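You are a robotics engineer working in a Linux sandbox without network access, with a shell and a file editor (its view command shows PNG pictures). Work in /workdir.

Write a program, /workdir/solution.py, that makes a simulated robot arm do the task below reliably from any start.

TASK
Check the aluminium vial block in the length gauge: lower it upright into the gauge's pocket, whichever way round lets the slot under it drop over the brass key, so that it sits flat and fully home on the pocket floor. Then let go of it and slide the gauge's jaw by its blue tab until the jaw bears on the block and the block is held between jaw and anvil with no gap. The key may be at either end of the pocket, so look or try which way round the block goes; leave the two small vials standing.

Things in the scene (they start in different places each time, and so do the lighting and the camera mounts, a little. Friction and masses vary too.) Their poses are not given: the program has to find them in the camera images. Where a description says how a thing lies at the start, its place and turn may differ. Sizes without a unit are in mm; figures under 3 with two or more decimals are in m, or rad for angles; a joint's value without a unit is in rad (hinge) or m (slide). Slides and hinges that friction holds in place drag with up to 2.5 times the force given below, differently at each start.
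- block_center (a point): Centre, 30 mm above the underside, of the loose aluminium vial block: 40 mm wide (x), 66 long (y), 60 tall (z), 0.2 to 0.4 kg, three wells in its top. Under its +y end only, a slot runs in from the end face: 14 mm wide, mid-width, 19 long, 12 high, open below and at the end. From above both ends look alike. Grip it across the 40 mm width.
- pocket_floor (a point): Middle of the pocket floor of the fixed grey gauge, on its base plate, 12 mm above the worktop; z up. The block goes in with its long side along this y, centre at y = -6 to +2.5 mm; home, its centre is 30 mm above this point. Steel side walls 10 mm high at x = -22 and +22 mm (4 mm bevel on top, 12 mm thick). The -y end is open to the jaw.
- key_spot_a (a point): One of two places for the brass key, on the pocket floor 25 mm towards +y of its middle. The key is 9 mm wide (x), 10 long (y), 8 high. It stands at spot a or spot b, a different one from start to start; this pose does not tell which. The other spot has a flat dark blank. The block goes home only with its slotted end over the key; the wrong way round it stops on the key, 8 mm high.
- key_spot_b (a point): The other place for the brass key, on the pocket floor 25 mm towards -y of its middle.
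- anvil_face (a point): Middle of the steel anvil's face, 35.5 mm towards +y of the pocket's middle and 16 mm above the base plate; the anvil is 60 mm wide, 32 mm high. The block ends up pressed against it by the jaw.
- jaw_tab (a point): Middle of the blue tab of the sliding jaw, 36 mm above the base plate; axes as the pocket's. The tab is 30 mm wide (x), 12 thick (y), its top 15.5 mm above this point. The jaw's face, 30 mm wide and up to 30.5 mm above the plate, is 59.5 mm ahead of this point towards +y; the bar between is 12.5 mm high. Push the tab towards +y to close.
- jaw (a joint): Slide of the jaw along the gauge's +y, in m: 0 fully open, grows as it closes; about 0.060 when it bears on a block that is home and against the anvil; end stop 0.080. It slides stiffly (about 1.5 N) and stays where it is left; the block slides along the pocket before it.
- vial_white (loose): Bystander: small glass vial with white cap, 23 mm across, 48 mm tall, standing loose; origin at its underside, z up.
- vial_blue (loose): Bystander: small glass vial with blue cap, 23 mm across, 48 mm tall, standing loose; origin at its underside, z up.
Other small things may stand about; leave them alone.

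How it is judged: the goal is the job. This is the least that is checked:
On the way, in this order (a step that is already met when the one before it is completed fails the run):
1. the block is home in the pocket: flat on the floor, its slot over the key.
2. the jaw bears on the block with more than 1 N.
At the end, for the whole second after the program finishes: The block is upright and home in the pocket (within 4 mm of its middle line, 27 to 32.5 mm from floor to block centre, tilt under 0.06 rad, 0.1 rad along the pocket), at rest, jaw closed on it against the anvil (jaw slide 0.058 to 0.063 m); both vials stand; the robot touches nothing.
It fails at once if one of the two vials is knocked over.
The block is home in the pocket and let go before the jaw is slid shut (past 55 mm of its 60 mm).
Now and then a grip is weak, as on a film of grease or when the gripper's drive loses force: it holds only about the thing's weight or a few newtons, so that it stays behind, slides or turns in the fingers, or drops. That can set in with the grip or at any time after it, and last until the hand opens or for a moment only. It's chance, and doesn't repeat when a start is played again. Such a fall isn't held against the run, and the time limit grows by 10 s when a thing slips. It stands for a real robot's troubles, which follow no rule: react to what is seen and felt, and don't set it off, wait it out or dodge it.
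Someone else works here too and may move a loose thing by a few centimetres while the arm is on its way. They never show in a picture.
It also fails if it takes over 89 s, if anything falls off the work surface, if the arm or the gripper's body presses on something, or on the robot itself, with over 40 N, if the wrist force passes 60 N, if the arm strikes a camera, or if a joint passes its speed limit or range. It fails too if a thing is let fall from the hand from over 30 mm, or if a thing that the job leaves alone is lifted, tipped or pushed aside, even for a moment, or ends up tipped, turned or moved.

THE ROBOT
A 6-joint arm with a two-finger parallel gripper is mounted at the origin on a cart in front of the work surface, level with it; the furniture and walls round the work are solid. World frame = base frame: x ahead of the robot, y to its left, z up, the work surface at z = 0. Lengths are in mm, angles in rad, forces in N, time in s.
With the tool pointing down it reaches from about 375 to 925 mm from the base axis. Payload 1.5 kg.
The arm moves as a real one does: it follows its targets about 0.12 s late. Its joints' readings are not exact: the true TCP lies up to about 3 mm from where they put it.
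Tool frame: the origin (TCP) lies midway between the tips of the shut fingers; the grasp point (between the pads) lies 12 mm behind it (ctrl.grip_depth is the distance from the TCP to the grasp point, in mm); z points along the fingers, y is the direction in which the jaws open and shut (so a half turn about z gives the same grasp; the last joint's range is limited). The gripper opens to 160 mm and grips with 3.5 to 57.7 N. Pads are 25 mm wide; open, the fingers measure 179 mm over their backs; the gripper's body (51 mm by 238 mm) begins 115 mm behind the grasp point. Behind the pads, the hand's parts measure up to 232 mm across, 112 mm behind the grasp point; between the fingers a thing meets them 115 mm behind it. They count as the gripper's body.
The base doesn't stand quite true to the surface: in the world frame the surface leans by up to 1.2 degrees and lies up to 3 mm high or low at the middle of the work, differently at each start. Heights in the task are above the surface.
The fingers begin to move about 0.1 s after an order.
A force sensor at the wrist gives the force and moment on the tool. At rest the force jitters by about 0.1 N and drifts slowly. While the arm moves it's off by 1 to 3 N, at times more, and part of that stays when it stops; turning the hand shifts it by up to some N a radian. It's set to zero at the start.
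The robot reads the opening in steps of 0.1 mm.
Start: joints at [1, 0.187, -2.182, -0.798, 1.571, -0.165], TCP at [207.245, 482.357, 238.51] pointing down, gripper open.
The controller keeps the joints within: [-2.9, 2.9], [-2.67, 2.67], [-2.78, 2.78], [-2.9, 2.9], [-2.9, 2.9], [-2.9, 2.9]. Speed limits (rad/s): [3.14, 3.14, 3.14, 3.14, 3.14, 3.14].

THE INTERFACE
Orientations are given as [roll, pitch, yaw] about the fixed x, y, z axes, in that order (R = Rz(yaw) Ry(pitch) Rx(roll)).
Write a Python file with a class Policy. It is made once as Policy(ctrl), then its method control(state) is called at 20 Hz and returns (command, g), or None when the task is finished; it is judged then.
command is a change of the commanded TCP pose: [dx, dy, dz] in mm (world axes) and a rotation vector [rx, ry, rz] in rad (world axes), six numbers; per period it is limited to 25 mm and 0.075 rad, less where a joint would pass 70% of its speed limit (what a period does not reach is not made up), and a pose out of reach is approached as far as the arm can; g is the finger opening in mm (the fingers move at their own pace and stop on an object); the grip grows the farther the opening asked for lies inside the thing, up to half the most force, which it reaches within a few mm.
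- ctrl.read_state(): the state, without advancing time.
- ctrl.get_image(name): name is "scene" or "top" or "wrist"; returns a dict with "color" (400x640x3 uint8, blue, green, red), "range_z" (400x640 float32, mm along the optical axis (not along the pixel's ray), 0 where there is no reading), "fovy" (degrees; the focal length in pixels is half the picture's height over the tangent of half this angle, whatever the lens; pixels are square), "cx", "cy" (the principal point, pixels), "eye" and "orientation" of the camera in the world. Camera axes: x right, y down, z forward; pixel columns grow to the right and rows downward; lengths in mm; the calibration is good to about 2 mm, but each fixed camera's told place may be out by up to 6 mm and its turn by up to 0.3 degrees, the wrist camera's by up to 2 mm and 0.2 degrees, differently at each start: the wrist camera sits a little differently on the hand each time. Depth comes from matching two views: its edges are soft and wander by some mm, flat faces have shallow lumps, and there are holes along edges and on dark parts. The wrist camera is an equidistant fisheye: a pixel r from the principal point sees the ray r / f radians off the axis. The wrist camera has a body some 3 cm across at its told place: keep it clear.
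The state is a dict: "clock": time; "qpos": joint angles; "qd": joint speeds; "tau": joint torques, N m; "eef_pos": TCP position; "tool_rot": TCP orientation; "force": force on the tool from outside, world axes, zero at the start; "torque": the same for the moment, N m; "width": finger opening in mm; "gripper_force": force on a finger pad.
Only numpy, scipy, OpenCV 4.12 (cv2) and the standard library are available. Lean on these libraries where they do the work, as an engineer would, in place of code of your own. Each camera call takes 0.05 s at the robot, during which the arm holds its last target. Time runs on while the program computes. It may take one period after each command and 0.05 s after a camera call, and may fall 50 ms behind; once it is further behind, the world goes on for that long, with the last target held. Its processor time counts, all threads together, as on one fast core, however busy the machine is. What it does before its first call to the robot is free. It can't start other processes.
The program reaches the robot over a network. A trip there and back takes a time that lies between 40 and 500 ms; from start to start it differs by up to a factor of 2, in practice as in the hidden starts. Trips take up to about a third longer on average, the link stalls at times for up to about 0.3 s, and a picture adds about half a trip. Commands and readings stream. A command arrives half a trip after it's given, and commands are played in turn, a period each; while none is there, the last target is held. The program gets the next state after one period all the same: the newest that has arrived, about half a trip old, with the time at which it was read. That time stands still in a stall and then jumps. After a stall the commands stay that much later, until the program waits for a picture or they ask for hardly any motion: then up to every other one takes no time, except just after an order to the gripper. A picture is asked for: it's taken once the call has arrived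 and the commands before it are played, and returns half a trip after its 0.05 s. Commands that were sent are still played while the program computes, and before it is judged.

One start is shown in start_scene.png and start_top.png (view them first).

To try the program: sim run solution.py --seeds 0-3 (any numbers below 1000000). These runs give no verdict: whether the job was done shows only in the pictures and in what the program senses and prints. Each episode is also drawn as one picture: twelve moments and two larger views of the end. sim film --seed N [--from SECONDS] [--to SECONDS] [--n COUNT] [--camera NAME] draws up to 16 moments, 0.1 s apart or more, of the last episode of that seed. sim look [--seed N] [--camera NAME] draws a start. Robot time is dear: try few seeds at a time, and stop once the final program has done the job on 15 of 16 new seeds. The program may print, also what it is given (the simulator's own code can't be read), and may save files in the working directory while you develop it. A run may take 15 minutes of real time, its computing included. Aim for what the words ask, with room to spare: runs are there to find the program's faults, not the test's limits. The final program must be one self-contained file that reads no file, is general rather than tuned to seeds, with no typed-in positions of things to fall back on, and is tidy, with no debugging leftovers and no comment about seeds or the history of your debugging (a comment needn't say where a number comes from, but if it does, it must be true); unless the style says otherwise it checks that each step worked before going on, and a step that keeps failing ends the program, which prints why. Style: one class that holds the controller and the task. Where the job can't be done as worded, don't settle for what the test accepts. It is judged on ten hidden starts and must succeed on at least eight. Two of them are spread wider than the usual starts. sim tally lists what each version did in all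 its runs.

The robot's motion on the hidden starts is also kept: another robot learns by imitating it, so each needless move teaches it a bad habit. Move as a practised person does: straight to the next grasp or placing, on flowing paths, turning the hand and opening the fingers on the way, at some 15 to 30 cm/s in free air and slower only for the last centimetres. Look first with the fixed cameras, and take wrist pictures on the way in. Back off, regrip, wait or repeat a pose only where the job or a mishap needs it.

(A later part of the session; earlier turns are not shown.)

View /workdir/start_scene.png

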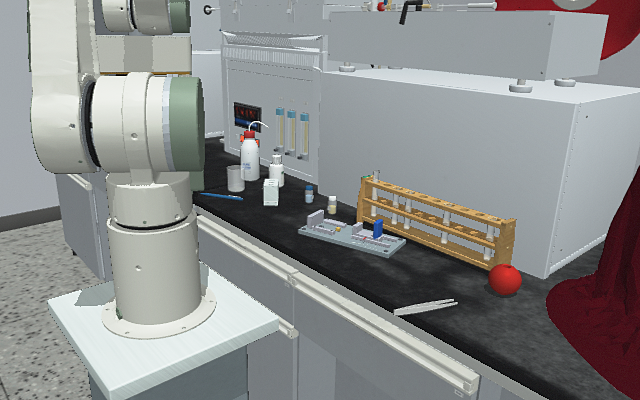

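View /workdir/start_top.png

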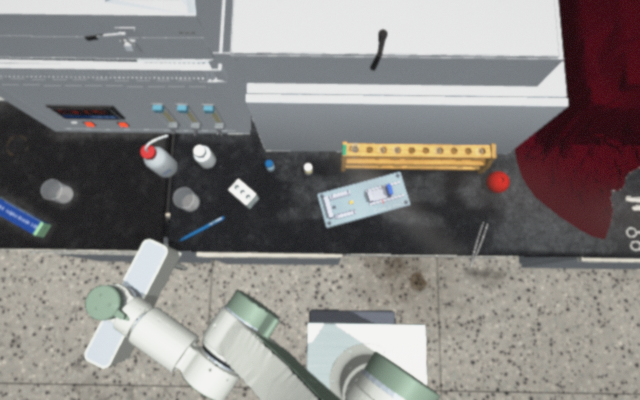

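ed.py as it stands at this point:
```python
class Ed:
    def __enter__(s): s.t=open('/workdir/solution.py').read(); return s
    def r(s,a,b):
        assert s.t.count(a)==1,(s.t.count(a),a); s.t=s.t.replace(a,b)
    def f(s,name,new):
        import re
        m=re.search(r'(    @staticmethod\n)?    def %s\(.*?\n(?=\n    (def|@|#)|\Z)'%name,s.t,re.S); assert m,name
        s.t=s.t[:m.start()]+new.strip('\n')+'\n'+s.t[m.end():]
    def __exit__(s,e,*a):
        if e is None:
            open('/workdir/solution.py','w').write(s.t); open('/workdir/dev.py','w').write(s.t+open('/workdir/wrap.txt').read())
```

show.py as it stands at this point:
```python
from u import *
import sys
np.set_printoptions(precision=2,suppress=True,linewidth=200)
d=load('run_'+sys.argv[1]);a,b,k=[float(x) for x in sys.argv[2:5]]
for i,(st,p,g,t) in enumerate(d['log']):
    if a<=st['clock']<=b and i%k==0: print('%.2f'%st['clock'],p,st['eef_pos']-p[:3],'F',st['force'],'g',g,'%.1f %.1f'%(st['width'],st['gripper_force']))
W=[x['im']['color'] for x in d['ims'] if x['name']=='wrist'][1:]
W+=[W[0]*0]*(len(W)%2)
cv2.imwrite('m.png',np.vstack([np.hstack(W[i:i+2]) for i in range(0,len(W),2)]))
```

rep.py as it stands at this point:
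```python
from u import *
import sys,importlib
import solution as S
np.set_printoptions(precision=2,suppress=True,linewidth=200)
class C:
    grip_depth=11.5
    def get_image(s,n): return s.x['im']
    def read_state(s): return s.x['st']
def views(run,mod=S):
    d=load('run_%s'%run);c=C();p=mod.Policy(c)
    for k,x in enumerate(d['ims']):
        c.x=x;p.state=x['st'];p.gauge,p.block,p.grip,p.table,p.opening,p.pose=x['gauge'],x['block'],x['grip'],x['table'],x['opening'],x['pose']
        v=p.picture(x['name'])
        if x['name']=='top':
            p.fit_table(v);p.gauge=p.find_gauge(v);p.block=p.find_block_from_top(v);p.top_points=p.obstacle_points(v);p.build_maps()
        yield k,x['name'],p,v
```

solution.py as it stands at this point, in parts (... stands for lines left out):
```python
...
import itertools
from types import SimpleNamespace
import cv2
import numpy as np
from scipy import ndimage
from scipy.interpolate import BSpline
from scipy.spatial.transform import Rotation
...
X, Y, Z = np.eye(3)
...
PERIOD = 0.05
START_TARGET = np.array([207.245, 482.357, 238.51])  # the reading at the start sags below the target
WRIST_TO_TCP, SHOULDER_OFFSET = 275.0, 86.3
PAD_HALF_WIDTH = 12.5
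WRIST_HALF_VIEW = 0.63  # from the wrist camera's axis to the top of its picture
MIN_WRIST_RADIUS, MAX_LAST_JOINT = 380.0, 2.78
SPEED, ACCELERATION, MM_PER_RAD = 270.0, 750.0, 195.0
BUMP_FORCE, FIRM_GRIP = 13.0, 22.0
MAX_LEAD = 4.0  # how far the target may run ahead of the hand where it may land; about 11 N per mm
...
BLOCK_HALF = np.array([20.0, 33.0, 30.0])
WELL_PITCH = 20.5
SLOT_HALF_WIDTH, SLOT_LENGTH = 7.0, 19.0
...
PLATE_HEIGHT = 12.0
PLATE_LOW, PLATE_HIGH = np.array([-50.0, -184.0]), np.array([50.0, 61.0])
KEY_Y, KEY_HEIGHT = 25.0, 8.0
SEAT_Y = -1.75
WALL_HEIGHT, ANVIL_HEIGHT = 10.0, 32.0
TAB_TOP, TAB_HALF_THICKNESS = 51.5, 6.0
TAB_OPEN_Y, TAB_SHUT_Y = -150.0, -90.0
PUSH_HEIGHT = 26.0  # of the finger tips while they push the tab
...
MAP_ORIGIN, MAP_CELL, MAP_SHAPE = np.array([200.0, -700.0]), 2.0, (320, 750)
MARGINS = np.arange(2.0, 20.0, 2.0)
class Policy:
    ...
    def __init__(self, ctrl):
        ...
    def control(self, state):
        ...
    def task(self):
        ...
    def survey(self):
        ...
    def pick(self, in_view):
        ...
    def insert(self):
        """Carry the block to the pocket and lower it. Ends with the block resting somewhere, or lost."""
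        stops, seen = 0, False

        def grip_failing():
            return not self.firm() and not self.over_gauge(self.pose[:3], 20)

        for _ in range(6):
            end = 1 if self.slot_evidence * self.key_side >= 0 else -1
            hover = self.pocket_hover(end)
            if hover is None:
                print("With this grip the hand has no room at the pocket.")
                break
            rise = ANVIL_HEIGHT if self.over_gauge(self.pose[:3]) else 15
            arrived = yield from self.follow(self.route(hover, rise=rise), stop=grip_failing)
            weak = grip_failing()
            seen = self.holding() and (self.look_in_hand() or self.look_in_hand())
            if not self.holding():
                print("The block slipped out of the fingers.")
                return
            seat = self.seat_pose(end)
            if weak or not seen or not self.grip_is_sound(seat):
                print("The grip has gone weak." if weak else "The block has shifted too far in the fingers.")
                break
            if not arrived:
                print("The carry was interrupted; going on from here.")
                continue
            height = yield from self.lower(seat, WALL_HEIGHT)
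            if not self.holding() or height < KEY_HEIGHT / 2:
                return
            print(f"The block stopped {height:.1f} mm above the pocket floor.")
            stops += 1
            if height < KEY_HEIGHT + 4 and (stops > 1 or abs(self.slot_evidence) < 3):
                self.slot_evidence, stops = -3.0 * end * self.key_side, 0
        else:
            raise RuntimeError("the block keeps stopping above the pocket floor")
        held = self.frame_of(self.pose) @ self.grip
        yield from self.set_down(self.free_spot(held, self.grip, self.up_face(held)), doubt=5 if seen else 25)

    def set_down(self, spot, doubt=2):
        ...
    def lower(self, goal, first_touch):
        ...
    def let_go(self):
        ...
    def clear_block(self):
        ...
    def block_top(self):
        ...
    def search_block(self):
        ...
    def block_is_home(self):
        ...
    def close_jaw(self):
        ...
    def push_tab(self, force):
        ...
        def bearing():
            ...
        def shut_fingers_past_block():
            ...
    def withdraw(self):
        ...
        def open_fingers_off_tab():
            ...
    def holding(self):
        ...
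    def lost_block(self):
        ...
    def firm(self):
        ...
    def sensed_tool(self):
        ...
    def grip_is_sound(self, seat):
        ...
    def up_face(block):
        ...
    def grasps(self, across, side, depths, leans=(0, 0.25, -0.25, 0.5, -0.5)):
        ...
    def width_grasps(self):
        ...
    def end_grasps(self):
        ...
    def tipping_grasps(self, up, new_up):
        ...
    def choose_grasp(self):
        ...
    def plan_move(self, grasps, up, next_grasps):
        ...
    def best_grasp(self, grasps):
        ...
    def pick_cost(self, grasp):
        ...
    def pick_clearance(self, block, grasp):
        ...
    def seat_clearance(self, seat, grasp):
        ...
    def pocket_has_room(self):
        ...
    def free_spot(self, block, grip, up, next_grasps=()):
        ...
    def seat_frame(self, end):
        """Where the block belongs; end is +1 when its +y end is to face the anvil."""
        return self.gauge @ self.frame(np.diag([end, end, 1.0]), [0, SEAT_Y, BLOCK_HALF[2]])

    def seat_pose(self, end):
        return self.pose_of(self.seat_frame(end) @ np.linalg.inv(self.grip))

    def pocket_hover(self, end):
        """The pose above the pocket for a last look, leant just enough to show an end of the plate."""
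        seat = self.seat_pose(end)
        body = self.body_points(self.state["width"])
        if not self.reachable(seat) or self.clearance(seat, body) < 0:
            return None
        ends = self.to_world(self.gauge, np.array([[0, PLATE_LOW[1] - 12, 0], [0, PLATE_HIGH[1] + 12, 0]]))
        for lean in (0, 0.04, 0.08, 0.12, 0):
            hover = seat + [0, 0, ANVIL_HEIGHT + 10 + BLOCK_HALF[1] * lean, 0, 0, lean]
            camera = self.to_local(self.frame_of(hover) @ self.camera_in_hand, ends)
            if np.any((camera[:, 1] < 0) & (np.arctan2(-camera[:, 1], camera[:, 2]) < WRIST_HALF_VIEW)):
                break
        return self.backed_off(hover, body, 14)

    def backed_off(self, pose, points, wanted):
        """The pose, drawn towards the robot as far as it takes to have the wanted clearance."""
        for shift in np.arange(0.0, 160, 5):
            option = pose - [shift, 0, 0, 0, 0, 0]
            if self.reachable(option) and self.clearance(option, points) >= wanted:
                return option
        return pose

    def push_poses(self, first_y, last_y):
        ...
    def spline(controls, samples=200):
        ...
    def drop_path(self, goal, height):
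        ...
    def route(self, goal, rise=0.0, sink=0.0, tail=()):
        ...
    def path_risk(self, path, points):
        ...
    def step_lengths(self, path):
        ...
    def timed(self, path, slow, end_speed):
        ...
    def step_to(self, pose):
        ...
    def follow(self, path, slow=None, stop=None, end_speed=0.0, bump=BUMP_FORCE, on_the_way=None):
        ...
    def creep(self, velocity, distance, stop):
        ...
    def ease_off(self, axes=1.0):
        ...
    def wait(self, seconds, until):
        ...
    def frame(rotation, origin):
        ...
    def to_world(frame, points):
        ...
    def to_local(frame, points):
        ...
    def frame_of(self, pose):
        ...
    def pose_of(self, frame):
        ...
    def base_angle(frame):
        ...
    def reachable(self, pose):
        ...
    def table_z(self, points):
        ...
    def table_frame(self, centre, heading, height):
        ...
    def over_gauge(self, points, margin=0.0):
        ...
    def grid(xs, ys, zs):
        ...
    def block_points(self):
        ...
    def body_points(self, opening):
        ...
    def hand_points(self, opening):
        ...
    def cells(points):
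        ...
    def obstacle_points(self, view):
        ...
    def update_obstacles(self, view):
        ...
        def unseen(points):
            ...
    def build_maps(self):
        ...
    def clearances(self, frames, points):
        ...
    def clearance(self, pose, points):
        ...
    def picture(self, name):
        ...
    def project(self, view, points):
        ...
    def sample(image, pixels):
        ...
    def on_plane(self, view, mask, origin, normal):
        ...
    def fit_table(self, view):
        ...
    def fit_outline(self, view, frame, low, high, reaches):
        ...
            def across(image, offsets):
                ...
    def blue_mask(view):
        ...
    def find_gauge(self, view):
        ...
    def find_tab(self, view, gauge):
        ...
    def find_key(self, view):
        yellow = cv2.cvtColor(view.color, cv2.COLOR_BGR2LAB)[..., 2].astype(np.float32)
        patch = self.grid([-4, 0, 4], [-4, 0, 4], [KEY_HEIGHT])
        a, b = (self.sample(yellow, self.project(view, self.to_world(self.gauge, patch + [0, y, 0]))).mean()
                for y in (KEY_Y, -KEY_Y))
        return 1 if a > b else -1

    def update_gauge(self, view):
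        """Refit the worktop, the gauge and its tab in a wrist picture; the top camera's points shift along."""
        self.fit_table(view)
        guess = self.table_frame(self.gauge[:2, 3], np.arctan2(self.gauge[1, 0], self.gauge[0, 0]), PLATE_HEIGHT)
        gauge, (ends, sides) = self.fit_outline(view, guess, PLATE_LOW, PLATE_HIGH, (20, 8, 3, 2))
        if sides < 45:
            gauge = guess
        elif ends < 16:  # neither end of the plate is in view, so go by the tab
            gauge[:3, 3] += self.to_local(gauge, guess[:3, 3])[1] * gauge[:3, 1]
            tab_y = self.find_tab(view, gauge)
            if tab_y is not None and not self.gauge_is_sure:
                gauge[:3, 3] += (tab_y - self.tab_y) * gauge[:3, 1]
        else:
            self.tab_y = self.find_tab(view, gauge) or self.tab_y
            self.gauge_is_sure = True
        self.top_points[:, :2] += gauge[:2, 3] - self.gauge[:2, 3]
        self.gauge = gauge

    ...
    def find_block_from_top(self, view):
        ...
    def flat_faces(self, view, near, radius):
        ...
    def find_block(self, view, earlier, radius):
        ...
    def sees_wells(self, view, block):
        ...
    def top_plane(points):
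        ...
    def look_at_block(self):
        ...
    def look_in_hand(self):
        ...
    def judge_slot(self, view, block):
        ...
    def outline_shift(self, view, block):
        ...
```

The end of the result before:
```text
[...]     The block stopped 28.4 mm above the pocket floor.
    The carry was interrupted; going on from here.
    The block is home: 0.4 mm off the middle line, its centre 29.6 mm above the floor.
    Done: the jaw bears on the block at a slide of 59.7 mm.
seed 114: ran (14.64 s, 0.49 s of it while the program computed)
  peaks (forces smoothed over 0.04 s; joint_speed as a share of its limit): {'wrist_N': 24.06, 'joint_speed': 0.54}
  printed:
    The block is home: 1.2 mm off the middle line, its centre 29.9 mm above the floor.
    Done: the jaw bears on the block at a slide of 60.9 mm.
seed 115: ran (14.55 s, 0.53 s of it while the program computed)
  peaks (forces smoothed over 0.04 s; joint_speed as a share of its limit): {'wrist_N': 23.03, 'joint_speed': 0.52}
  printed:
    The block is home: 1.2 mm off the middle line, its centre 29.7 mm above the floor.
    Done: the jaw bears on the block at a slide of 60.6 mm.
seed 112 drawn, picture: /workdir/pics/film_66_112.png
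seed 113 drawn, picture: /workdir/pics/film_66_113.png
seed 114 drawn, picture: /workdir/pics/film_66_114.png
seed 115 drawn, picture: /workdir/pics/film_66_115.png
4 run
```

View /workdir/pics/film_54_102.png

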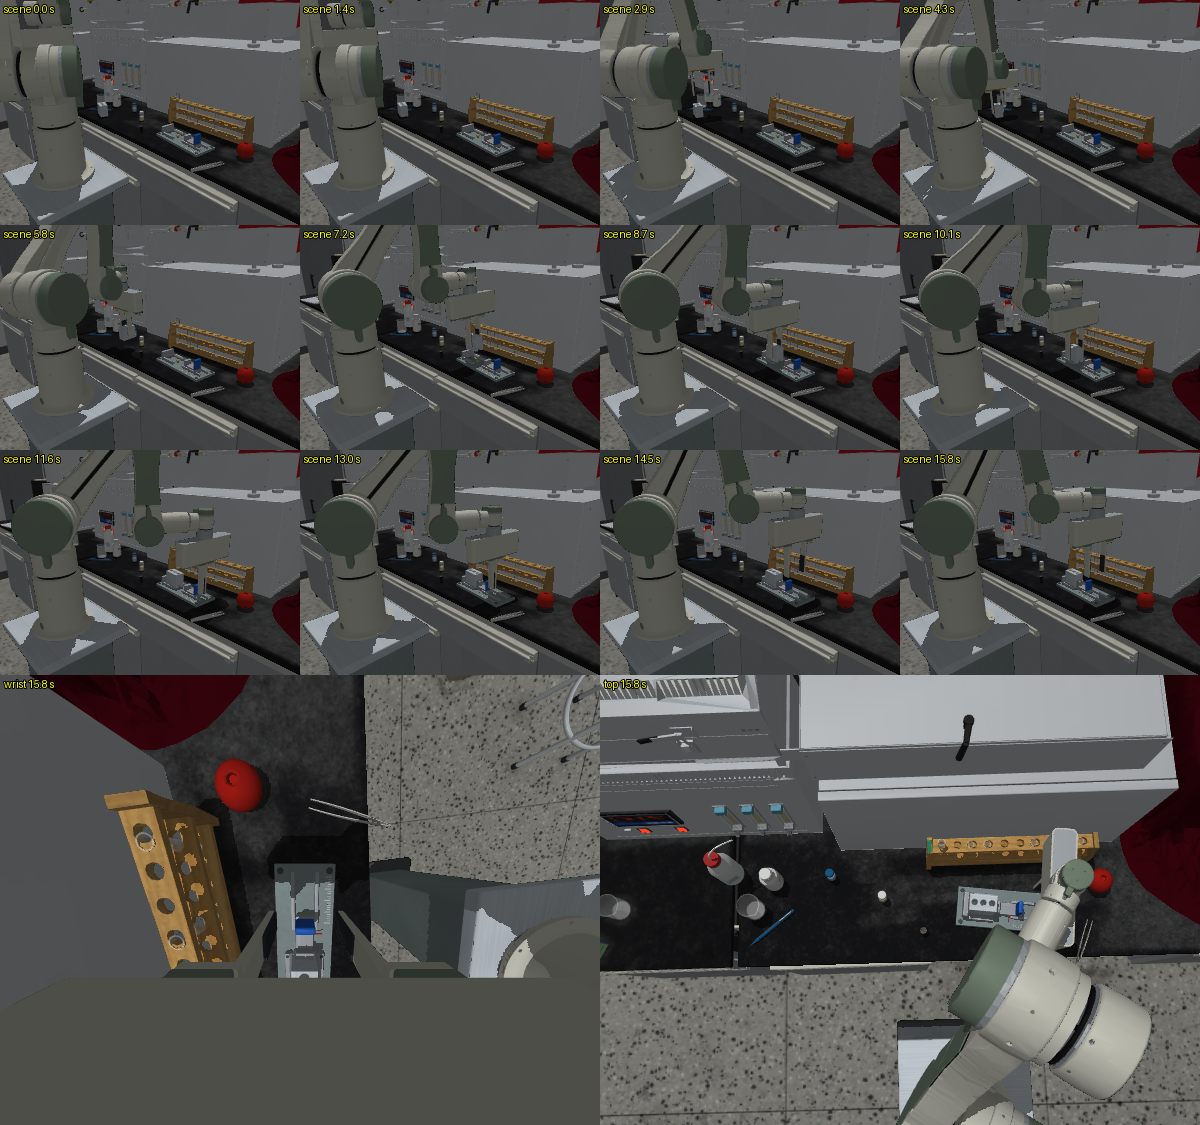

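```bash
cd /workdir; cp pics/film_62_111.png m1.png; sim run dev.py --seeds 110-110; sim run dev.py --seeds 113-113
```

View /workdir/pics/film_66_113.png

View /workdir/m1.png

```text
seed 110: ran (33.42 s, 1.38 s of it while the program computed)
  peaks (forces smoothed over 0.04 s; joint_speed as a share of its limit): {'wrist_N': 32.96, 'joint_speed': 0.52}
  printed:
       slot 8.0   slot 0.00.8 grasp [393.04 159.99  34.59   2.1   -0.02  -0.01] 66.0 102.0 23 False room 18.0
       found [0. 0.]    slot 0.03.0 look True dB [8.6 0.7 1.3] dG [ 0.    0.   -1.16] in gauge [-102.9   264.13   18.  ] up [0. 0. 1.] yaw -1.007 tilt 0.000
    3.0 grasp [401.68 160.64  35.89   2.14  -0.02  -0.  ] 66.0 102.0 23 False room 18.0
       found [169. 327.] 6.4 inhand False dgrip [0. 0. 0.] rot 0.000 dG [9.44 2.98 1.29] ev 8.0
       found [169. 328.] 6.6 inhand False dgrip [0. 0. 0.] rot 0.000 dG [ 0.35  0.05 -0.02] ev 8.0
    The block has shifted too far in the fingers.
    9.7 lowered 1.0 dF [1.65 2.95 6.75]
       found [110. 405.]    slot 0.010.2 look True dB [ 0.23  0.33 -0.25] dG [-0.82  0.29  0.71] in gauge [-93.27 -29.65  17.99] up [0. 0. 1.] yaw 0.005 tilt 0.000
    10.2 grasp [ 421.   -130.18   34.93    0.      0.01    0.02] 66.0 102.0 23 False room 18.0
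       found [157. 317.] 12.1 inhand False dgrip [0. 0. 0.] rot 0.000 dG [ 0.79 -0.38 -0.75] ev 8.0
       found [151. 326.] 12.3 inhand False dgrip [0. 0. 0.] rot 0.000 dG [-0.07  0.01  0.01] ev 8.0
    The block has shifted too far in the fingers.
    15.9 lowered 1.0 dF [ 6.    5.16 16.17]
       found [143. 362.]    slot 0.016.6 look True dB [ 0.15  0.32 -0.24] dG [-0.62  0.2   0.74] in gauge [-104.09   -1.16   18.  ] up [0. 0. 1.] yaw -0.001 tilt 0.000
    16.6 grasp [ 410.08 -101.87   34.97    0.01    0.01    0.02] 66.0 102.0 23 False room 18.0
       found [158. 329.] 18.4 inhand False dgrip [0. 0. 0.] rot 0.000 dG [ 0.61 -0.24 -0.73] ev 8.0
       found [154. 321.] 18.6 inhand False dgrip [0. 0. 0.] rot 0.000 dG [ 0.23  0.01 -0.02] ev 8.0
    The block has shifted too far in the fingers.
    22.2 lowered 0.9 dF [1.29 0.97 6.12]
       found [143. 390.]    slot 0.022.9 look True dB [ 0.57  0.3  -0.1 ] dG [-0.88  0.21  0.78] in gauge [-103.48   -1.26   17.99] up [0. 0. 1.] yaw -0.002 tilt 0.000
    22.9 grasp [ 410.64 -101.97   34.98    0.01    0.01    0.02] 66.0 102.0 23 False room 18.0
       found [158. 330.] 24.7 inhand False dgrip [0. 0. 0.] rot 0.000 dG [ 0.79 -0.22 -0.77] ev 8.0
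       found [154. 327.] 24.9 inhand True dgrip [ 0.33 -0.41  0.11] rot 0.000 dG [-0.19 -0.01 -0.03] ev 8.0
    26.4 lowered 0.0 dF [6.64 1.23 8.94]
       found [ 95. 306.] 26.9 look True dB [ 0.56 -0.32  0.02] dG [ 0.55 -0.07  0.1 ] in gauge [ 0.01 -1.94 29.91] up [0. 0. 1.] yaw -0.002 tilt 0.001
    The block is home: 0.0 mm off the middle line, its centre 29.9 mm above the floor.
    32.0 tab -89.57230307833007
       found [ 95. 394.] 32.0 tab -89.57230307833007
    Done: the jaw bears on the block at a slide of 60.4 mm.
    run 63131 compute [0.38, 0.15, 0.08, 0.21, 0.24, 0.06, 0.22, 0.3, 0.06, 0.21, 0.17, 0.06, 0.19, 0.24, 0.06]
seed 110 drawn, picture: /workdir/pics/film_67_110.png
1 run
seed 113: ran (21.55 s, 0.9 s of it while the program computed)
  peaks (forces smoothed over 0.04 s; joint_speed as a share of its limit): {'wrist_N': 22.46, 'joint_speed': 0.36}
  printed:
       slot 2.1   slot 8.00.7 grasp [512.17 270.23  36.19   1.53   0.    -0.49] 40.0 76.0 33 False room 12.0
       found [ 38. 184.]    slot 8.03.0 look True dB [-7.27  1.11 -6.01] dG [-4.58  3.85 -6.5 ] in gauge [ 34.02 316.83  18.  ] up [0. 0. 1.] yaw 0.073 tilt 0.000
    3.0 grasp [505.11 271.33  30.16   1.57   0.01  -0.49] 40.0 76.0 33 False room 12.0
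       found [0. 0.] 4.8 inhand True dgrip [ 2.24 -0.1   2.29] rot 0.000 dG [ 0.    0.   -0.33] ev 18.1
    The grip has gone weak.
    6.6 lowered -0.9 dF [2.59 0.71 2.78]
       found [0. 0.]    slot 8.07.0 look True dB [0.17 3.15 0.96] dG [0.   0.   0.16] in gauge [  7.24 318.85  18.  ] up [0. 0. 1.] yaw 0.115 tilt 0.000
    7.0 grasp [478.19 276.93  20.89   1.53   0.01   0.01] 40.0 76.0 41 False room 18.0
       found [0. 0.]    slot 8.08.9 look True dB [0.31 1.28 1.34] dG [0.   0.   1.29] in gauge [  7.7  320.11  18.  ] up [0. 0. 1.] yaw 0.121 tilt 0.000
    8.9 grasp [478.52 278.21  22.23   1.53   0.     0.01] 40.0 76.0 41 False room 18.0
       found [ 88. 302.] 13.3 inhand True dgrip [-0.39 -0.16  0.63] rot 0.000 dG [-0.85 -6.53  1.1 ] ev 34.1
    15.4 lowered -0.6 dF [1.37 1.75 4.58]
       found [ 16. 216.] 15.9 look True dB [0.34 0.17 0.01] dG [ 0.39  0.03 -0.14] in gauge [ 0.75 -1.89 29.59] up [0. 0. 1.] yaw -0.002 tilt 0.001
    The block is home: 0.7 mm off the middle line, its centre 29.6 mm above the floor.
    20.2 tab -90.24151918565025
       found [ 92. 255.] 20.2 tab -90.24151918565025
    Done: the jaw bears on the block at a slide of 59.8 mm.
    run 11547 compute [0.33, 0.13, 0.14, 0.17, 0.05, 0.14, 0.04, 0.13, 0.14, 0.04]
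seed 113 drawn, picture: /workdir/pics/film_68_113.png
1 run
```

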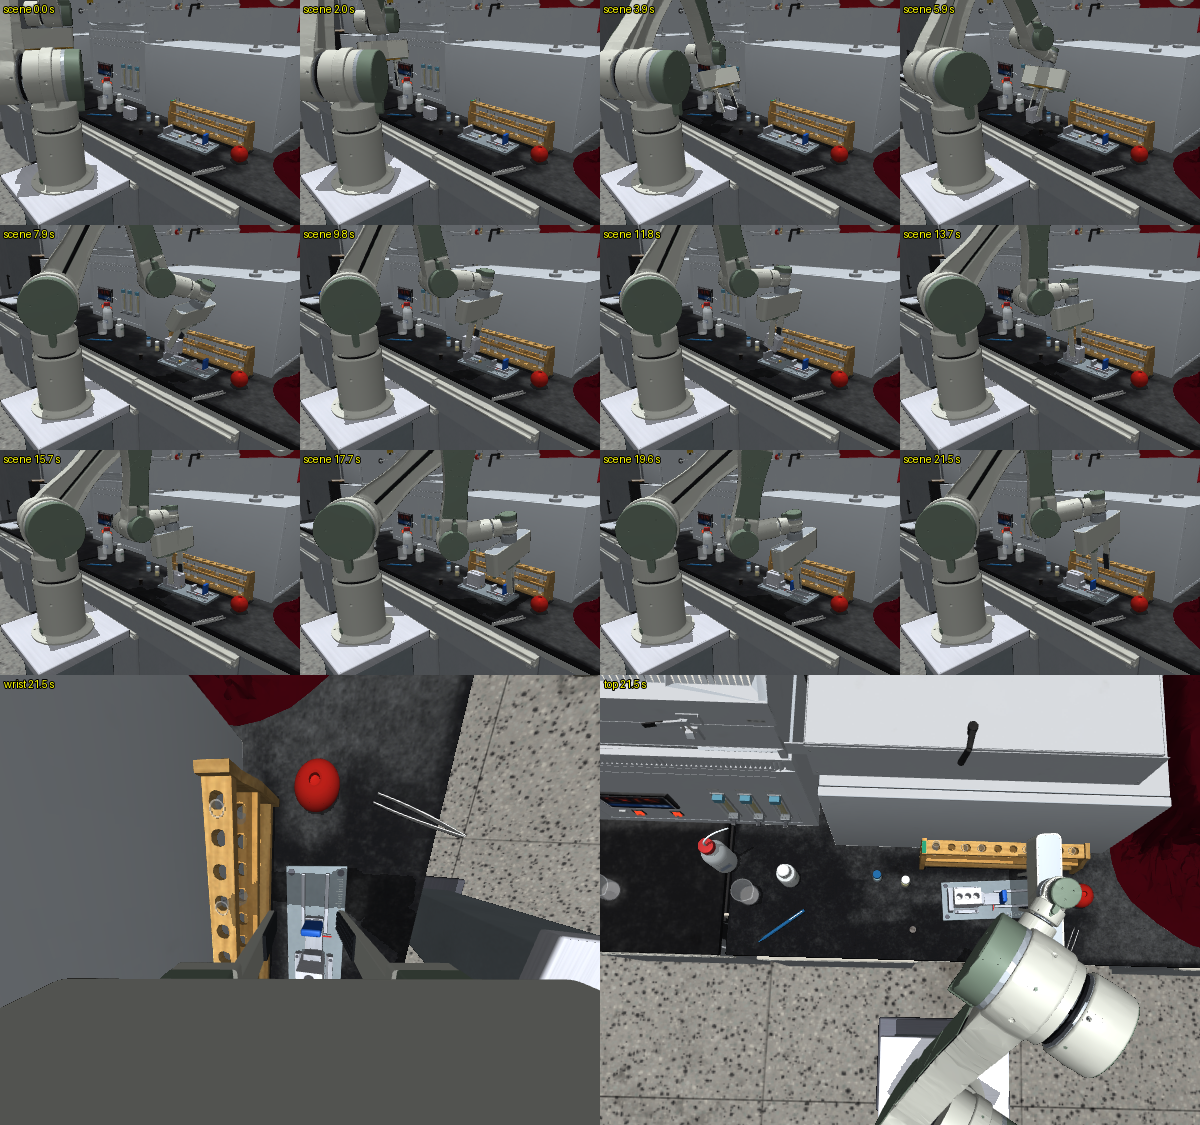

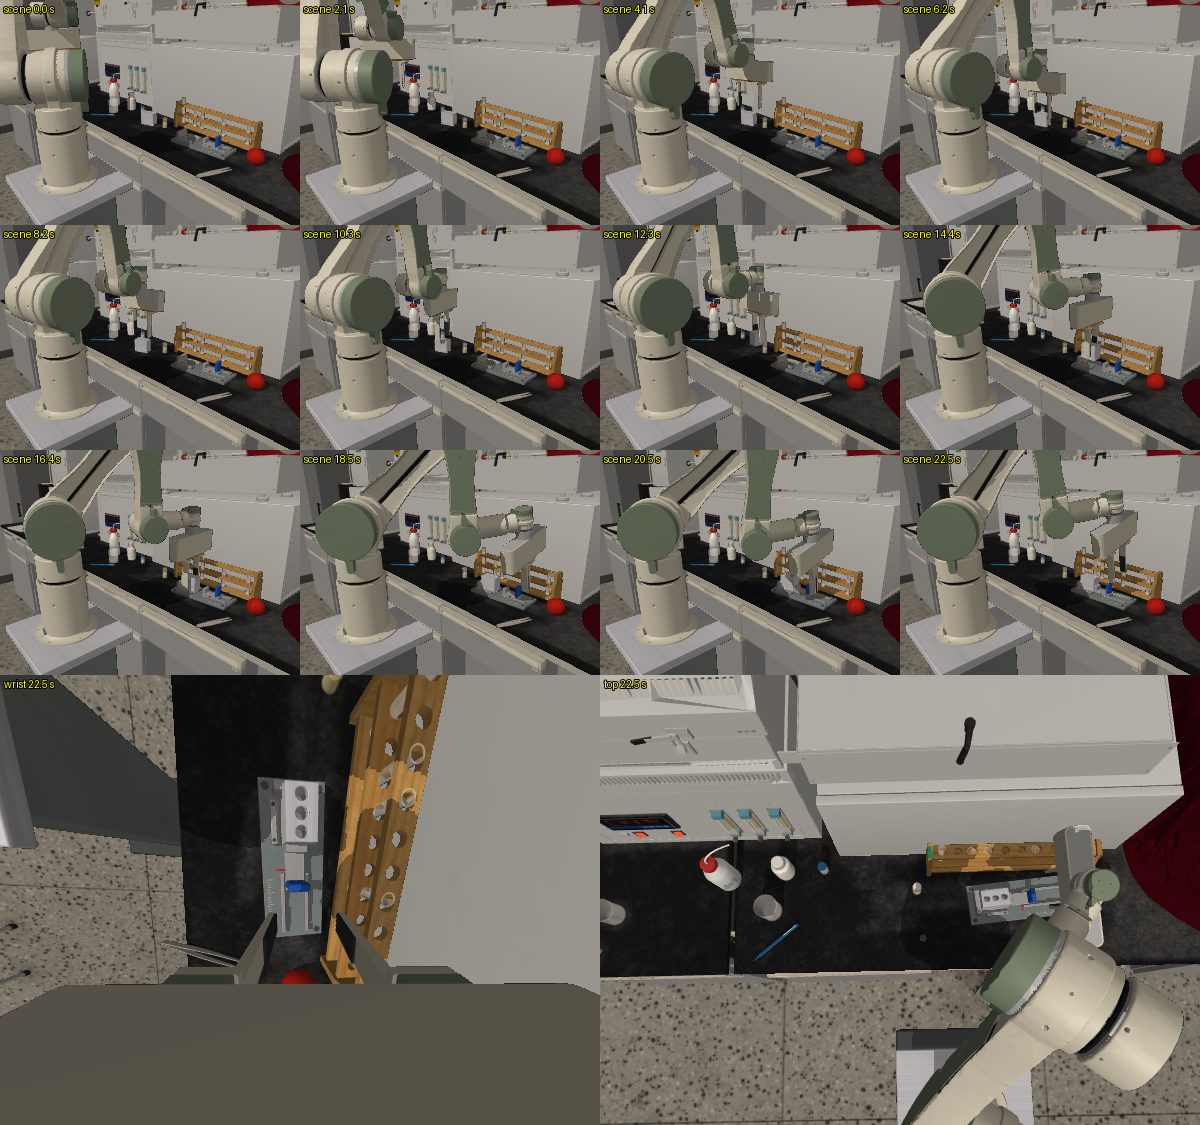

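```bash
cd /workdir; python3 - <<'E'
from ed import Ed
with Ed() as e:
    e.r('''            if view.fisheye:
                inner, outer = across(above, edge[:, None] + [-4, 4]).T
                good &= (np.abs(inner) < 4) & ~(outer > -4)
''','''            if view.fisheye:
                eye = self.to_local(frame, view.frame[:3, 3])
                slant = np.maximum(np.sum((eye - spots) * normals, axis=1), 0) / eye[2]
                if reach > 4:  # where a side face is in view, the step in depth lies 5 mm down that face
                    edge -= 5 * slant
                inner, outer = across(above, np.column_stack([edge - 4, edge + 4 + 5 * slant])).T
                good &= (np.abs(inner) < 4) & ~(outer > -4)
''')
    e.r("        self.gauge_is_sure = False  # the wrist camera has seen an end of its plate\n","")
    e.r('''        elif ends < 16:''','''        elif ends < 25:''')
    e.r('''            if tab_y is not None and not self.gauge_is_sure:
                gauge[:3, 3] += (tab_y - self.tab_y) * gauge[:3, 1]
        else:
            self.tab_y = self.find_tab(view, gauge) or self.tab_y
            self.gauge_is_sure = True
''','''            if tab_y is not None and abs(tab_y - self.tab_y) < 15:
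                gauge[:3, 3] += (tab_y - self.tab_y) * gauge[:3, 1]
''')
    e.r("Refit the worktop, the gauge and its tab in","Refit the worktop and the gauge in")
    e.r("high - low > 7 or","high - low > 8.5 or")
    e.r('''            fingers = (np.abs(x) < 22) & (np.abs(y) > narrow - 7) & (np.abs(y) < wide + 22) & (z < 8)
            view.hand = fingers | ((np.abs(x) < 35) & (np.abs(y) < 125) & (z < -85))
''','''            fingers = (np.abs(x) < 22) & (np.abs(y) < wide + 22) & (z < 8)
            body = (np.abs(x) < 35) & (np.abs(y) < 125) & (z < -85)
            view.hand = body | (fingers & (np.abs(y) > narrow - 7))  # allows for the camera's error
            view.surely_hand = body | (fingers & (np.abs(y) > narrow + 2))
''')
    e.r("(saturation < 70) & ~view.hand","(saturation < 70) & ~view.surely_hand")
E
cat > t9.py <<'E'
from rep import *
import glob
bad=0
for f in sorted(glob.glob('data/run_*')):
    r=f[9:-4];o=[];G=[]
    for k,n,p,v in views(r):
        if k==0: p.tab_y=p.find_tab(v,p.gauge);g=p.gauge
        if n=='wrist' and k>2:
            p.gauge=g;p.update_gauge(v);g=p.gauge;G.append(g);fo=p.fit_outline(v,g,S.PLATE_LOW,S.PLATE_HIGH,(2,))[1]
            s=''
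            if p.opening!=70:
                e=p.block if p.grip is None else v.tool@p.grip;b=p.find_block(v,e,90 if p.grip is not None else 220)
                s='?' if b is None else '' if p.up_face(b)[2]==1 else 'T'
            o.append((('H' if p.grip is not None else '')+s,fo))
            if r=='63131' and k==4:
                W=v.points[(v.height>130)&(v.height<300)&(v.points[...,0]>600)&(abs(v.points[...,1]-g[1,3])<60)&~v.hand];print('pocket',g[:3,3],g[1,0],'wall',len(W) and np.percentile(W[:,0],[5,50]),np.percentile(p.top_points[(p.top_points[:,2]>170)&(p.top_points[:,2]<300)&(abs(p.top_points[:,1]-g[1,3])<60),0],[0,50]))
    print(r,' '.join('%s[%.0f]%.1f'%(s,fo[0],p.to_local(G[-1],g[:3,3])[1]) if fo[1]>45 else s+'-' for (s,fo),g in zip(o,G)))
E
python3 t9.py
```

```text
0 [114]1.0 [132]0.7 H[89]1.1 [16]1.0 [93]0.0
11547 [74]6.8 H- - - H[88]1.1 [16]1.1 [92]0.0
15007 [114]0.1 H[16]0.3 [15]0.0
17705 - H[94]0.6 [93]0.6 [106]0.0
25744 [105]0.5 [87]0.8 - H[95]-0.0 [95]-0.4 [117]0.0
28072 [90]0.2 H[92]0.6 [94]0.5 [115]0.0
28129 - H[118]0.7 [77]0.6 [89]0.0
29505 - H[94]0.1 [91]-0.1 [117]0.0
35591 [123]3.2 H[94]1.0 [17]0.1 [91]0.0
3725 - H[94]1.3 H[94]0.8 [15]1.1 [95]0.0
38497 [31]-0.3 H[14]-0.8 [2]-1.3 [93]-0.2 [93]0.0 [93]0.0
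39197 - H[94]0.9 [96]0.8 [112]0.0
43369 [94]1.5 H[81]-0.3 [10]0.5 [91]0.0
45690 [77]1.8 HT[94]0.8 T[94]0.0 T[94]0.1 T- [104]1.2 [93]0.2 [95]-0.1 H[94]0.7 [14]1.3 [95]0.0
46904 [124]3.6 H[91]-0.2 [123]0.9 [111]0.0
49322 [103]2.1 H[93]-0.0 [96]0.0
49866 - H[93]-0.8 [94]-0.8 [115]0.0
49954 [28]2.4 H[11]-0.5 [0]-0.9 [93]0.0
50322 [95]0.9 H?[94]0.9 H?[95]0.8 T[94]0.7 T- ?- T[90]-0.3 T- T[57]-0.7 ?- T- T- ?[8]-0.7 - H[93]0.6 [94]0.4 [112]0.0
50897 [119]-0.5 ?[91]-1.3 [91]-1.2 [110]-0.5 H[0]-0.0 [14]0.0
5090 [125]0.4 [93]-2.9 [137]0.0
51531 [95]0.8 HT[46]1.8 T[72]-0.1 T[88]-0.2 T[84]0.0
52998 [99]-0.3 [68]0.2 - H[94]-0.1 [95]0.0
61274 [77]4.4 HT[93]3.5 T[98]3.2 T[71]2.4 T[116]1.3 HT[95]0.1 HT[95]0.1 HT[94]-0.1 HT[95]0.2 HT[93]0.2 HT[95]0.0
pocket [ 515.01 -100.04   11.41] 0.007864102104082546 wall [624.93 625.52] [622.68 626.26]
63131 - H[169]1.6 H[169]1.7 [110]2.0 H[157]1.6 H[151]1.6 [143]1.8 H[158]1.6 H[154]1.6 [143]1.8 H[158]1.6 H[154]1.5 [95]1.5 [95]0.0
64343 [90]2.3 H[94]1.6 [12]2.6 [94]0.0
```

```bash
cd /workdir; python3 - <<'E'
from ed import Ed
with Ed() as e:
    e.f("pocket_hover",'''
    def pocket_hover(self, end):
        """The pose above the pocket for a last look, leant just enough to show an end of the plate or the tab."""
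        seat = self.seat_pose(end)
        body = self.body_points(self.state["width"])
        if not self.reachable(seat) or self.clearance(seat, body) < 0:
            return None
        ends = np.array([[0, PLATE_LOW[1] - 12, 0], [0, PLATE_HIGH[1] + 12, 0]])
        tab = np.array([[0, self.tab_y - TAB_HALF_THICKNESS - 12, TAB_TOP]])
        options = [(ends, lean) for lean in (0, 0.04, 0.08, 0.12)] + [(tab, lean) for lean in (0, 0.1, 0.2, 0.3, 0)]
        for marks, lean in options:
            hover = seat + [0, 0, ANVIL_HEIGHT + 10 + BLOCK_HALF[1] * lean, 0, 0, lean]
            _, down, depth = self.to_local(self.frame_of(hover) @ self.camera_in_hand, self.to_world(self.gauge, marks)).T
            if np.any((down < 0) & (np.arctan2(-down, depth) < WRIST_HALF_VIEW)):
                break
        return self.backed_off(hover, body, 14)
'''.replace("            _, down, depth = self.to_local(self.frame_of(hover) @ self.camera_in_hand, self","            camera = self.frame_of(hover) @ self.camera_in_hand\n            _, down, depth = self.to_local(camera, self"))
    e.r('''        """Carry the block to the pocket and lower it. Ends with the block resting somewhere, or lost."""
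''','''        """Carry the block to the pocket and lower it. Ends with the block resting somewhere, or lost."""
        if self.grasp.width > 2 * BLOCK_HALF[0]:
            print("The hand has no room for a grip across the width; seating the block by its ends.")
''')
E
sim run dev.py --seeds 110-110; sim run dev.py --seeds 113-113
```

```text
seed 110: ran (15.02 s, 0.82 s of it while the program computed)
  peaks (forces smoothed over 0.04 s; joint_speed as a share of its limit): {'wrist_N': 28.35, 'joint_speed': 0.52}
  printed:
       slot 8.0   slot 0.01.0 grasp [393.04 159.99  34.59   2.1   -0.02  -0.01] 66.0 102.0 23 False room 18.0
       found [0. 0.]    slot 0.03.3 look True dB [8.58 0.69 1.3 ] dG [ 0.    0.   -1.15] in gauge [-102.92  264.12   18.  ] up [0. 0. 1.] yaw -1.006 tilt 0.000
    3.3 grasp [401.66 160.63  35.89   2.14  -0.02  -0.  ] 66.0 102.0 23 False room 18.0
    The hand has no room for a grip across the width; seating the block by its ends.
       found [168. 324.] 6.8 inhand True dgrip [-0.15 -0.25  0.3 ] rot 0.000 dG [9.43 2.97 1.28] ev 8.0
    8.6 lowered -0.0 dF [2.19 2.13 6.26]
       found [ 92. 305.] 9.1 look True dB [ 0.36 -0.01 -0.05] dG [ 0.47 -0.18 -0.  ] in gauge [ 0.68 -2.   29.9 ] up [0. 0. 1.] yaw -0.001 tilt 0.003
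    The block is home: 0.7 mm off the middle line, its centre 29.9 mm above the floor.
       found [ 91. 401.] 13.7 tab -89.58435852780667
    Done: the jaw bears on the block at a slide of 60.4 mm.
    run 35756 compute [0.56, 0.24, 0.11, 0.13, 0.15]
seed 110 drawn, picture: /workdir/pics/film_69_110.png
1 run
seed 113: ran (15.22 s, 0.56 s of it while the program computed)
  peaks (forces smoothed over 0.04 s; joint_speed as a share of its limit): {'wrist_N': 22.95, 'joint_speed': 0.36}
  printed:
       slot 2.1   slot 8.00.6 grasp [512.17 270.23  36.19   1.53   0.    -0.49] 40.0 76.0 33 False room 12.0
       found [ 75. 185.]    slot 8.03.0 look True dB [-7.28  1.04 -6.01] dG [-4.47  3.03 -6.49] in gauge [ 33.84 317.61  18.  ] up [0. 0. 1.] yaw 0.072 tilt 0.000
    3.0 grasp [505.1  271.26  30.17   1.57   0.01  -0.49] 40.0 76.0 33 False room 12.0
       found [  0. 239.] 7.3 inhand True dgrip [-0.39 -0.12  0.8 ] rot 0.000 dG [-0.91 -0.07  1.42] ev 18.1
    9.1 lowered -0.5 dF [2.32 4.81 5.86]
       found [  0. 198.] 9.6 look True dB [ 0.77 -0.56  0.  ] dG [ 0.32  0.02 -0.04] in gauge [ 1.06 -3.35 29.57] up [0. 0. 1.] yaw 0.000 tilt 0.004
    The block is home: 1.1 mm off the middle line, its centre 29.6 mm above the floor.
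       found [ 93. 267.] 13.9 tab -90.41578501317352
    Done: the jaw bears on the block at a slide of 59.6 mm.
    run 28932 compute [0.45, 0.15, 0.1, 0.23]
seed 113 drawn, picture: /workdir/pics/film_70_113.png
1 run
```

```bash
cd /workdir; python3 - <<'E'
from rep import *
for k,n,p,v in views(28932):
    if k==0: p.tab_y=p.find_tab(v,p.gauge);print(p.tab_y)
    if k>2:
        print(p.gauge[:3,3]);p.update_gauge(v);print(k,p.gauge[:3,3],p.find_tab(v,p.gauge),p.pose)
        P=p.to_local(p.gauge,v.points[p.blue_mask(v)]);m=abs(P[:,2]-51.5)<3
        if m.any():print(m.sum(),np.percentile(P[m,1],[3,97]))
E
python3 show.py 28932 7.2 9.3 2
```

View /workdir/m.png

```text
-147.33078468416363
[499.45 -45.34  17.57]
3 [494.97 -42.32  11.08] None [512.17 270.23 109.19   1.53   0.    -0.49]
[494.97 -42.32  11.08]
4 [494.06 -42.39  12.5 ] None [484.85 -38.81  81.52  -1.5   -0.01  -0.51]
[494.06 -42.39  12.5 ]
5 [494.38 -42.36  12.45] None [493.84 -39.6   40.96  -1.5   -0.    -0.51]
[494.38 -42.36  12.45]
6 [493.94 -49.17  13.48] -90.41578501317352 [ 503.83 -171.74  102.34   -1.5     0.2    -0.01]
397 [-95.26 -85.57]
7.42 [488.4  -39.13  80.61  -1.5   -0.    -0.51] [-3.71 -0.69  1.86] F [-0.18 -0.91 -3.48] g 30.0 39.9 28.8
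7.52 [493.79 -39.6   74.58  -1.5   -0.    -0.51] [-9.01  0.16  7.61] F [-0.56 -1.29 -3.06] g 30.0 39.9 28.8
7.62 [493.84 -39.6   67.11  -1.5   -0.    -0.51] [-8.74  0.55 14.25] F [-1.63 -0.29 -3.14] g 30.0 39.9 28.8
7.71 [493.84 -39.6   60.18  -1.5   -0.    -0.51] [-3.44 -0.15 19.04] F [-0.46 -0.97 -2.69] g 30.0 39.9 28.8
7.82 [493.84 -39.6   53.35  -1.5   -0.    -0.51] [ 1.26 -1.28 18.71] F [ 1.05 -1.19 -2.41] g 30.0 39.9 28.8
7.92 [493.84 -39.6   50.44  -1.5   -0.    -0.51] [-0.09 -1.11 13.09] F [-0.07 -2.61 -3.34] g 30.0 39.9 28.8
8.02 [493.84 -39.6   48.44  -1.5   -0.    -0.51] [ 0.21 -1.05  8.9 ] F [-0.3  -3.04 -2.84] g 30.0 39.9 28.8
8.12 [493.84 -39.6   47.34  -1.5   -0.    -0.51] [-0.27 -1.05  4.37] F [-0.25 -3.77 -2.91] g 30.0 39.9 28.8
8.22 [493.84 -39.6   45.39  -1.5   -0.    -0.51] [-0.1  -1.02  4.  ] F [-0.51 -4.63 -2.56] g 30.0 39.9 28.8
8.31 [493.84 -39.6   44.23  -1.5   -0.    -0.51] [ 0.42 -0.98  4.  ] F [-0.2  -4.97 -2.5 ] g 30.0 39.9 28.8
8.42 [493.84 -39.6   43.08  -1.5   -0.    -0.51] [ 0.65 -0.96  4.  ] F [-0.3  -5.15 -1.98] g 30.0 39.9 28.8
8.52 [493.84 -39.6   41.49  -1.5   -0.    -0.51] [ 0.59 -0.95  4.  ] F [-0.12 -6.08 -1.99] g 30.0 39.9 28.8
8.60 [493.84 -39.6   41.09  -1.5   -0.    -0.51] [ 0.49 -0.95  3.25] F [-0.13 -6.33 -1.95] g 30.0 39.9 28.8
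8.72 [493.84 -39.6   40.69  -1.5   -0.    -0.51] [ 0.55 -0.94  2.24] F [-0.23 -6.6  -1.72] g 30.0 39.9 28.8
8.81 [493.84 -39.6   40.29  -1.5   -0.    -0.51] [ 0.47 -0.94  1.44] F [-0.16 -6.64 -2.48] g 30.0 39.9 28.8
8.92 [493.84 -39.6   39.89  -1.5   -0.    -0.51] [ 0.46 -0.94  1.26] F [-0.24 -6.17 -2.08] g 30.0 39.9 28.8
9.02 [493.84 -39.6   40.96  -1.5   -0.    -0.51] [ 0.54 -0.95  0.  ] F [-2.35 -6.98  2.56] g 30.0 39.9 28.8
9.12 [493.84 -39.6   40.96  -1.5   -0.    -0.51] [ 0.92 -0.93 -0.02] F [-2.66 -7.16  5.19] g 60.0 39.9 28.8
9.22 [493.84 -39.6   40.96  -1.5   -0.    -0.51] [ 1.24 -0.9  -0.01] F [-1.79 -7.05  4.62] g 60.0 39.9 28.8
9.30 [493.84 -39.6   40.96  -1.5   -0.    -0.51] [1.7  0.53 0.57] F [ 0.69 -0.35 -0.1 ] g 60.0 41.4 0.0
```

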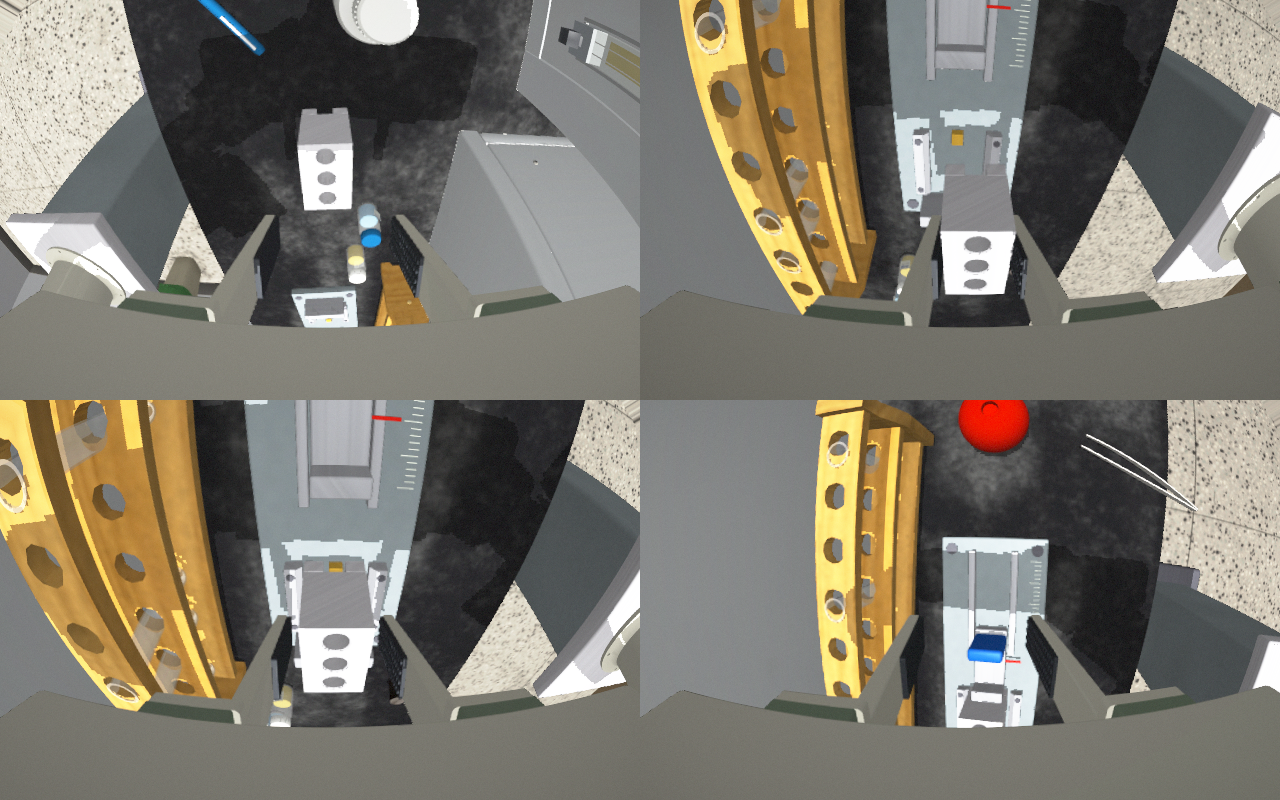

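```bash
cd /workdir; python3 - <<'E'
from ed import Ed
with Ed() as e:
    e.r("to show an end of the plate or the tab.","to show an end of the plate.")
    e.r('''        ends = np.array([[0, PLATE_LOW[1] - 12, 0], [0, PLATE_HIGH[1] + 12, 0]])
        tab = np.array([[0, self.tab_y - TAB_HALF_THICKNESS - 12, TAB_TOP]])
        options = [(ends, lean) for lean in (0, 0.04, 0.08, 0.12)] + [(tab, lean) for lean in (0, 0.1, 0.2, 0.3, 0)]
        for marks, lean in options:
''','''        ends = self.to_world(self.gauge, np.array([[0, PLATE_LOW[1] - 12, 0], [0, PLATE_HIGH[1] + 12, 0]]))
        for lean in (0, 0.04, 0.08, 0.12, 0):  # if no small lean will do, the key spot serves instead
''')
    e.r('''            camera = self.frame_of(hover) @ self.camera_in_hand
            _, down, depth = self.to_local(camera, self.to_world(self.gauge, marks)).T''','''            _, down, depth = self.to_local(self.frame_of(hover) @ self.camera_in_hand, ends).T''')
    e.r("so go by the tab","so go by the key spot")
    e.r('''            tab_y = self.find_tab(view, gauge)
            if tab_y is not None and abs(tab_y - self.tab_y) < 15:
                gauge[:3, 3] += (tab_y - self.tab_y) * gauge[:3, 1]
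''','''            gauge[:3, 3] += self.key_spot_shift(view, gauge) * gauge[:3, 1]
''')
    e.r("    def update_gauge(self, view):",'''    def key_spot_shift(self, view, gauge):
        """How far along the gauge spot b shows from where it should; 0 unless it shows whole.

        The brass key and the dark blank are both much less blue than the floor beside them.
        """
        ys = np.arange(-22, 22.1, 0.25)
        probes = self.grid([-10, 0, 10], ys - KEY_Y, [KEY_HEIGHT / 2 if self.key_side < 0 else 0])
        pixels = self.project(view, self.to_world(gauge, probes)).reshape(len(ys), 3, 2)
        left, middle, right = self.sample(view.color[..., 0].astype(np.float32), pixels).T
        hidden = (self.sample(view.height, pixels) > PLATE_HEIGHT + 15).any(axis=1)
        labels, _ = ndimage.label(middle < 0.65 * np.minimum(left, right))
        for (run,) in ndimage.find_objects(labels):
            if 7 < np.ptp(ys[run]) < 20 and run.start > 8 and run.stop < len(ys) - 8 and not hidden[:run.stop + 8].any():
                return ys[run].mean()
        return 0.0

    def update_gauge(self, view):'''.replace("            if 7 < np.ptp(ys[run]) < 20 and run.start > 8 and run.stop < len(ys) - 8 and not hidden[:run.stop + 8].any():","            whole = run.start > 8 and run.stop < len(ys) - 8 and not hidden[run.start - 8:run.stop + 8].any()\n            if whole and 7 < np.ptp(ys[run]) < 20:"))
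E
sed -i 's/p.top_points=p.obstacle_points(v)/p.key_side=p.find_key(v);p.top_points=p.obstacle_points(v)/' rep.py
python3 - <<'E'
from rep import *
import glob
for f in sorted(glob.glob('data/run_*')):
    r=f[9:-4];o=[];G=[]
    for k,n,p,v in views(r):
        if k==0: g=p.gauge
        if n=='wrist' and k>2:
            p.gauge=g;p.update_gauge(v);g=p.gauge;G.append(g);fo=p.fit_outline(v,g,S.PLATE_LOW,S.PLATE_HIGH,(2,))[1]
            g2=g.copy();g2[:3,3]-=5*g[:3,1]
            o.append(('H' if p.grip is not None else '',fo,p.key_spot_shift(v,g2)))
    print(r,p.key_side,' '.join('%s[%.0f]%.1f(%s)'%(s,fo[0],p.to_local(G[-1],g[:3,3])[1],'%.1f'%(sh-5) if sh else '') for (s,fo,sh),g in zip(o,G) if fo[1]>45))
E
```

```text
0 1 [114]1.0() [132]0.7(-0.2) H[89]1.1() [16]1.1() [93]0.0()
11547 -1 [74]6.8() H[88]1.1() [16]1.1() [92]0.0()
15007 -1 [114]-0.0(0.1) H[16]-0.0() [15]0.0()
17705 1 H[94]0.6() [93]0.6() [106]0.0()
25744 -1 [105]0.5(-1.1) [87]0.8(1.2) H[95]-0.0() [95]-0.4() [117]0.0()
28072 1 [90]0.2() H[92]0.6() [94]0.5() [115]0.0()
28129 -1 H[118]0.7() [77]0.6() [89]0.0()
28932 -1 [75]6.7() H[10]1.0(0.0) [0]-2.5(0.0) [93]0.0()
29505 -1 H[94]0.1() [91]-0.1() [117]0.0()
35591 -1 [123]3.2(0.2) H[94]1.0() [17]1.0() [91]0.0()
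35756 1 H[168]1.6() [92]1.4() [91]0.0()
3725 -1 H[94]1.3() H[94]0.8() [15]0.8() [95]0.0()
38497 1 [31]-0.3() H[14]-0.3() [2]-0.3() [93]-0.2() [93]0.0() [93]0.0()
39197 1 H[94]0.9() [96]0.8() [112]0.0()
43369 1 [94]1.5() H[81]-0.3() [10]-0.3() [91]0.0()
45690 -1 [77]1.8(-0.4) H[94]0.8() [94]0.0(2.1) [94]0.1() [104]1.2() [93]0.2(0.6) [95]-0.1() H[94]0.7() [14]0.7() [95]0.0()
46904 1 [124]3.6() H[91]-0.2() [123]0.9() [111]0.0()
49322 1 [103]2.1(-0.2) H[93]-0.0() [96]0.0()
49866 1 H[93]-0.8() [94]-0.8() [115]0.0()
49954 1 [28]2.4() H[12]2.3() [0]2.3() [93]0.0()
50322 1 [95]0.9(-1.0) H[94]0.9(-1.2) H[95]0.8(-0.9) [94]0.7(-0.6) [90]-0.3() [57]-0.7(0.0) [8]-0.7() H[93]0.6() [94]0.4() [112]0.0()
50897 1 [119]-0.0(-0.2) [91]-0.9(0.5) [91]-0.8(1.0) [110]0.0(0.0) H[0]-0.0() [14]0.0()
5090 1 [125]0.4() [93]-2.9() [137]0.0()
51531 1 [95]0.8(-1.2) H[46]1.8(-2.0) [72]-0.1(-0.8) [88]-0.2(0.1) [84]0.0()
52998 -1 [99]-0.3(-1.1) [68]0.2() H[94]-0.1() [95]0.0()
61274 -1 [77]4.4(-0.4) H[93]3.5() [98]3.2() [71]2.4() [116]1.3() H[95]0.1() H[95]0.1() H[94]-0.1() H[95]0.2() H[93]0.2() H[95]0.0()
63131 1 H[169]1.6() H[169]1.7() [110]2.0(0.0) H[157]1.6() H[151]1.6() [143]1.8(0.1) H[158]1.6() H[154]1.6() [143]1.8(0.1) H[158]1.6() H[154]1.5() [95]1.5() [95]0.0()
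64343 1 [90]2.3() H[94]1.6() [12]1.6() [94]0.0()
```

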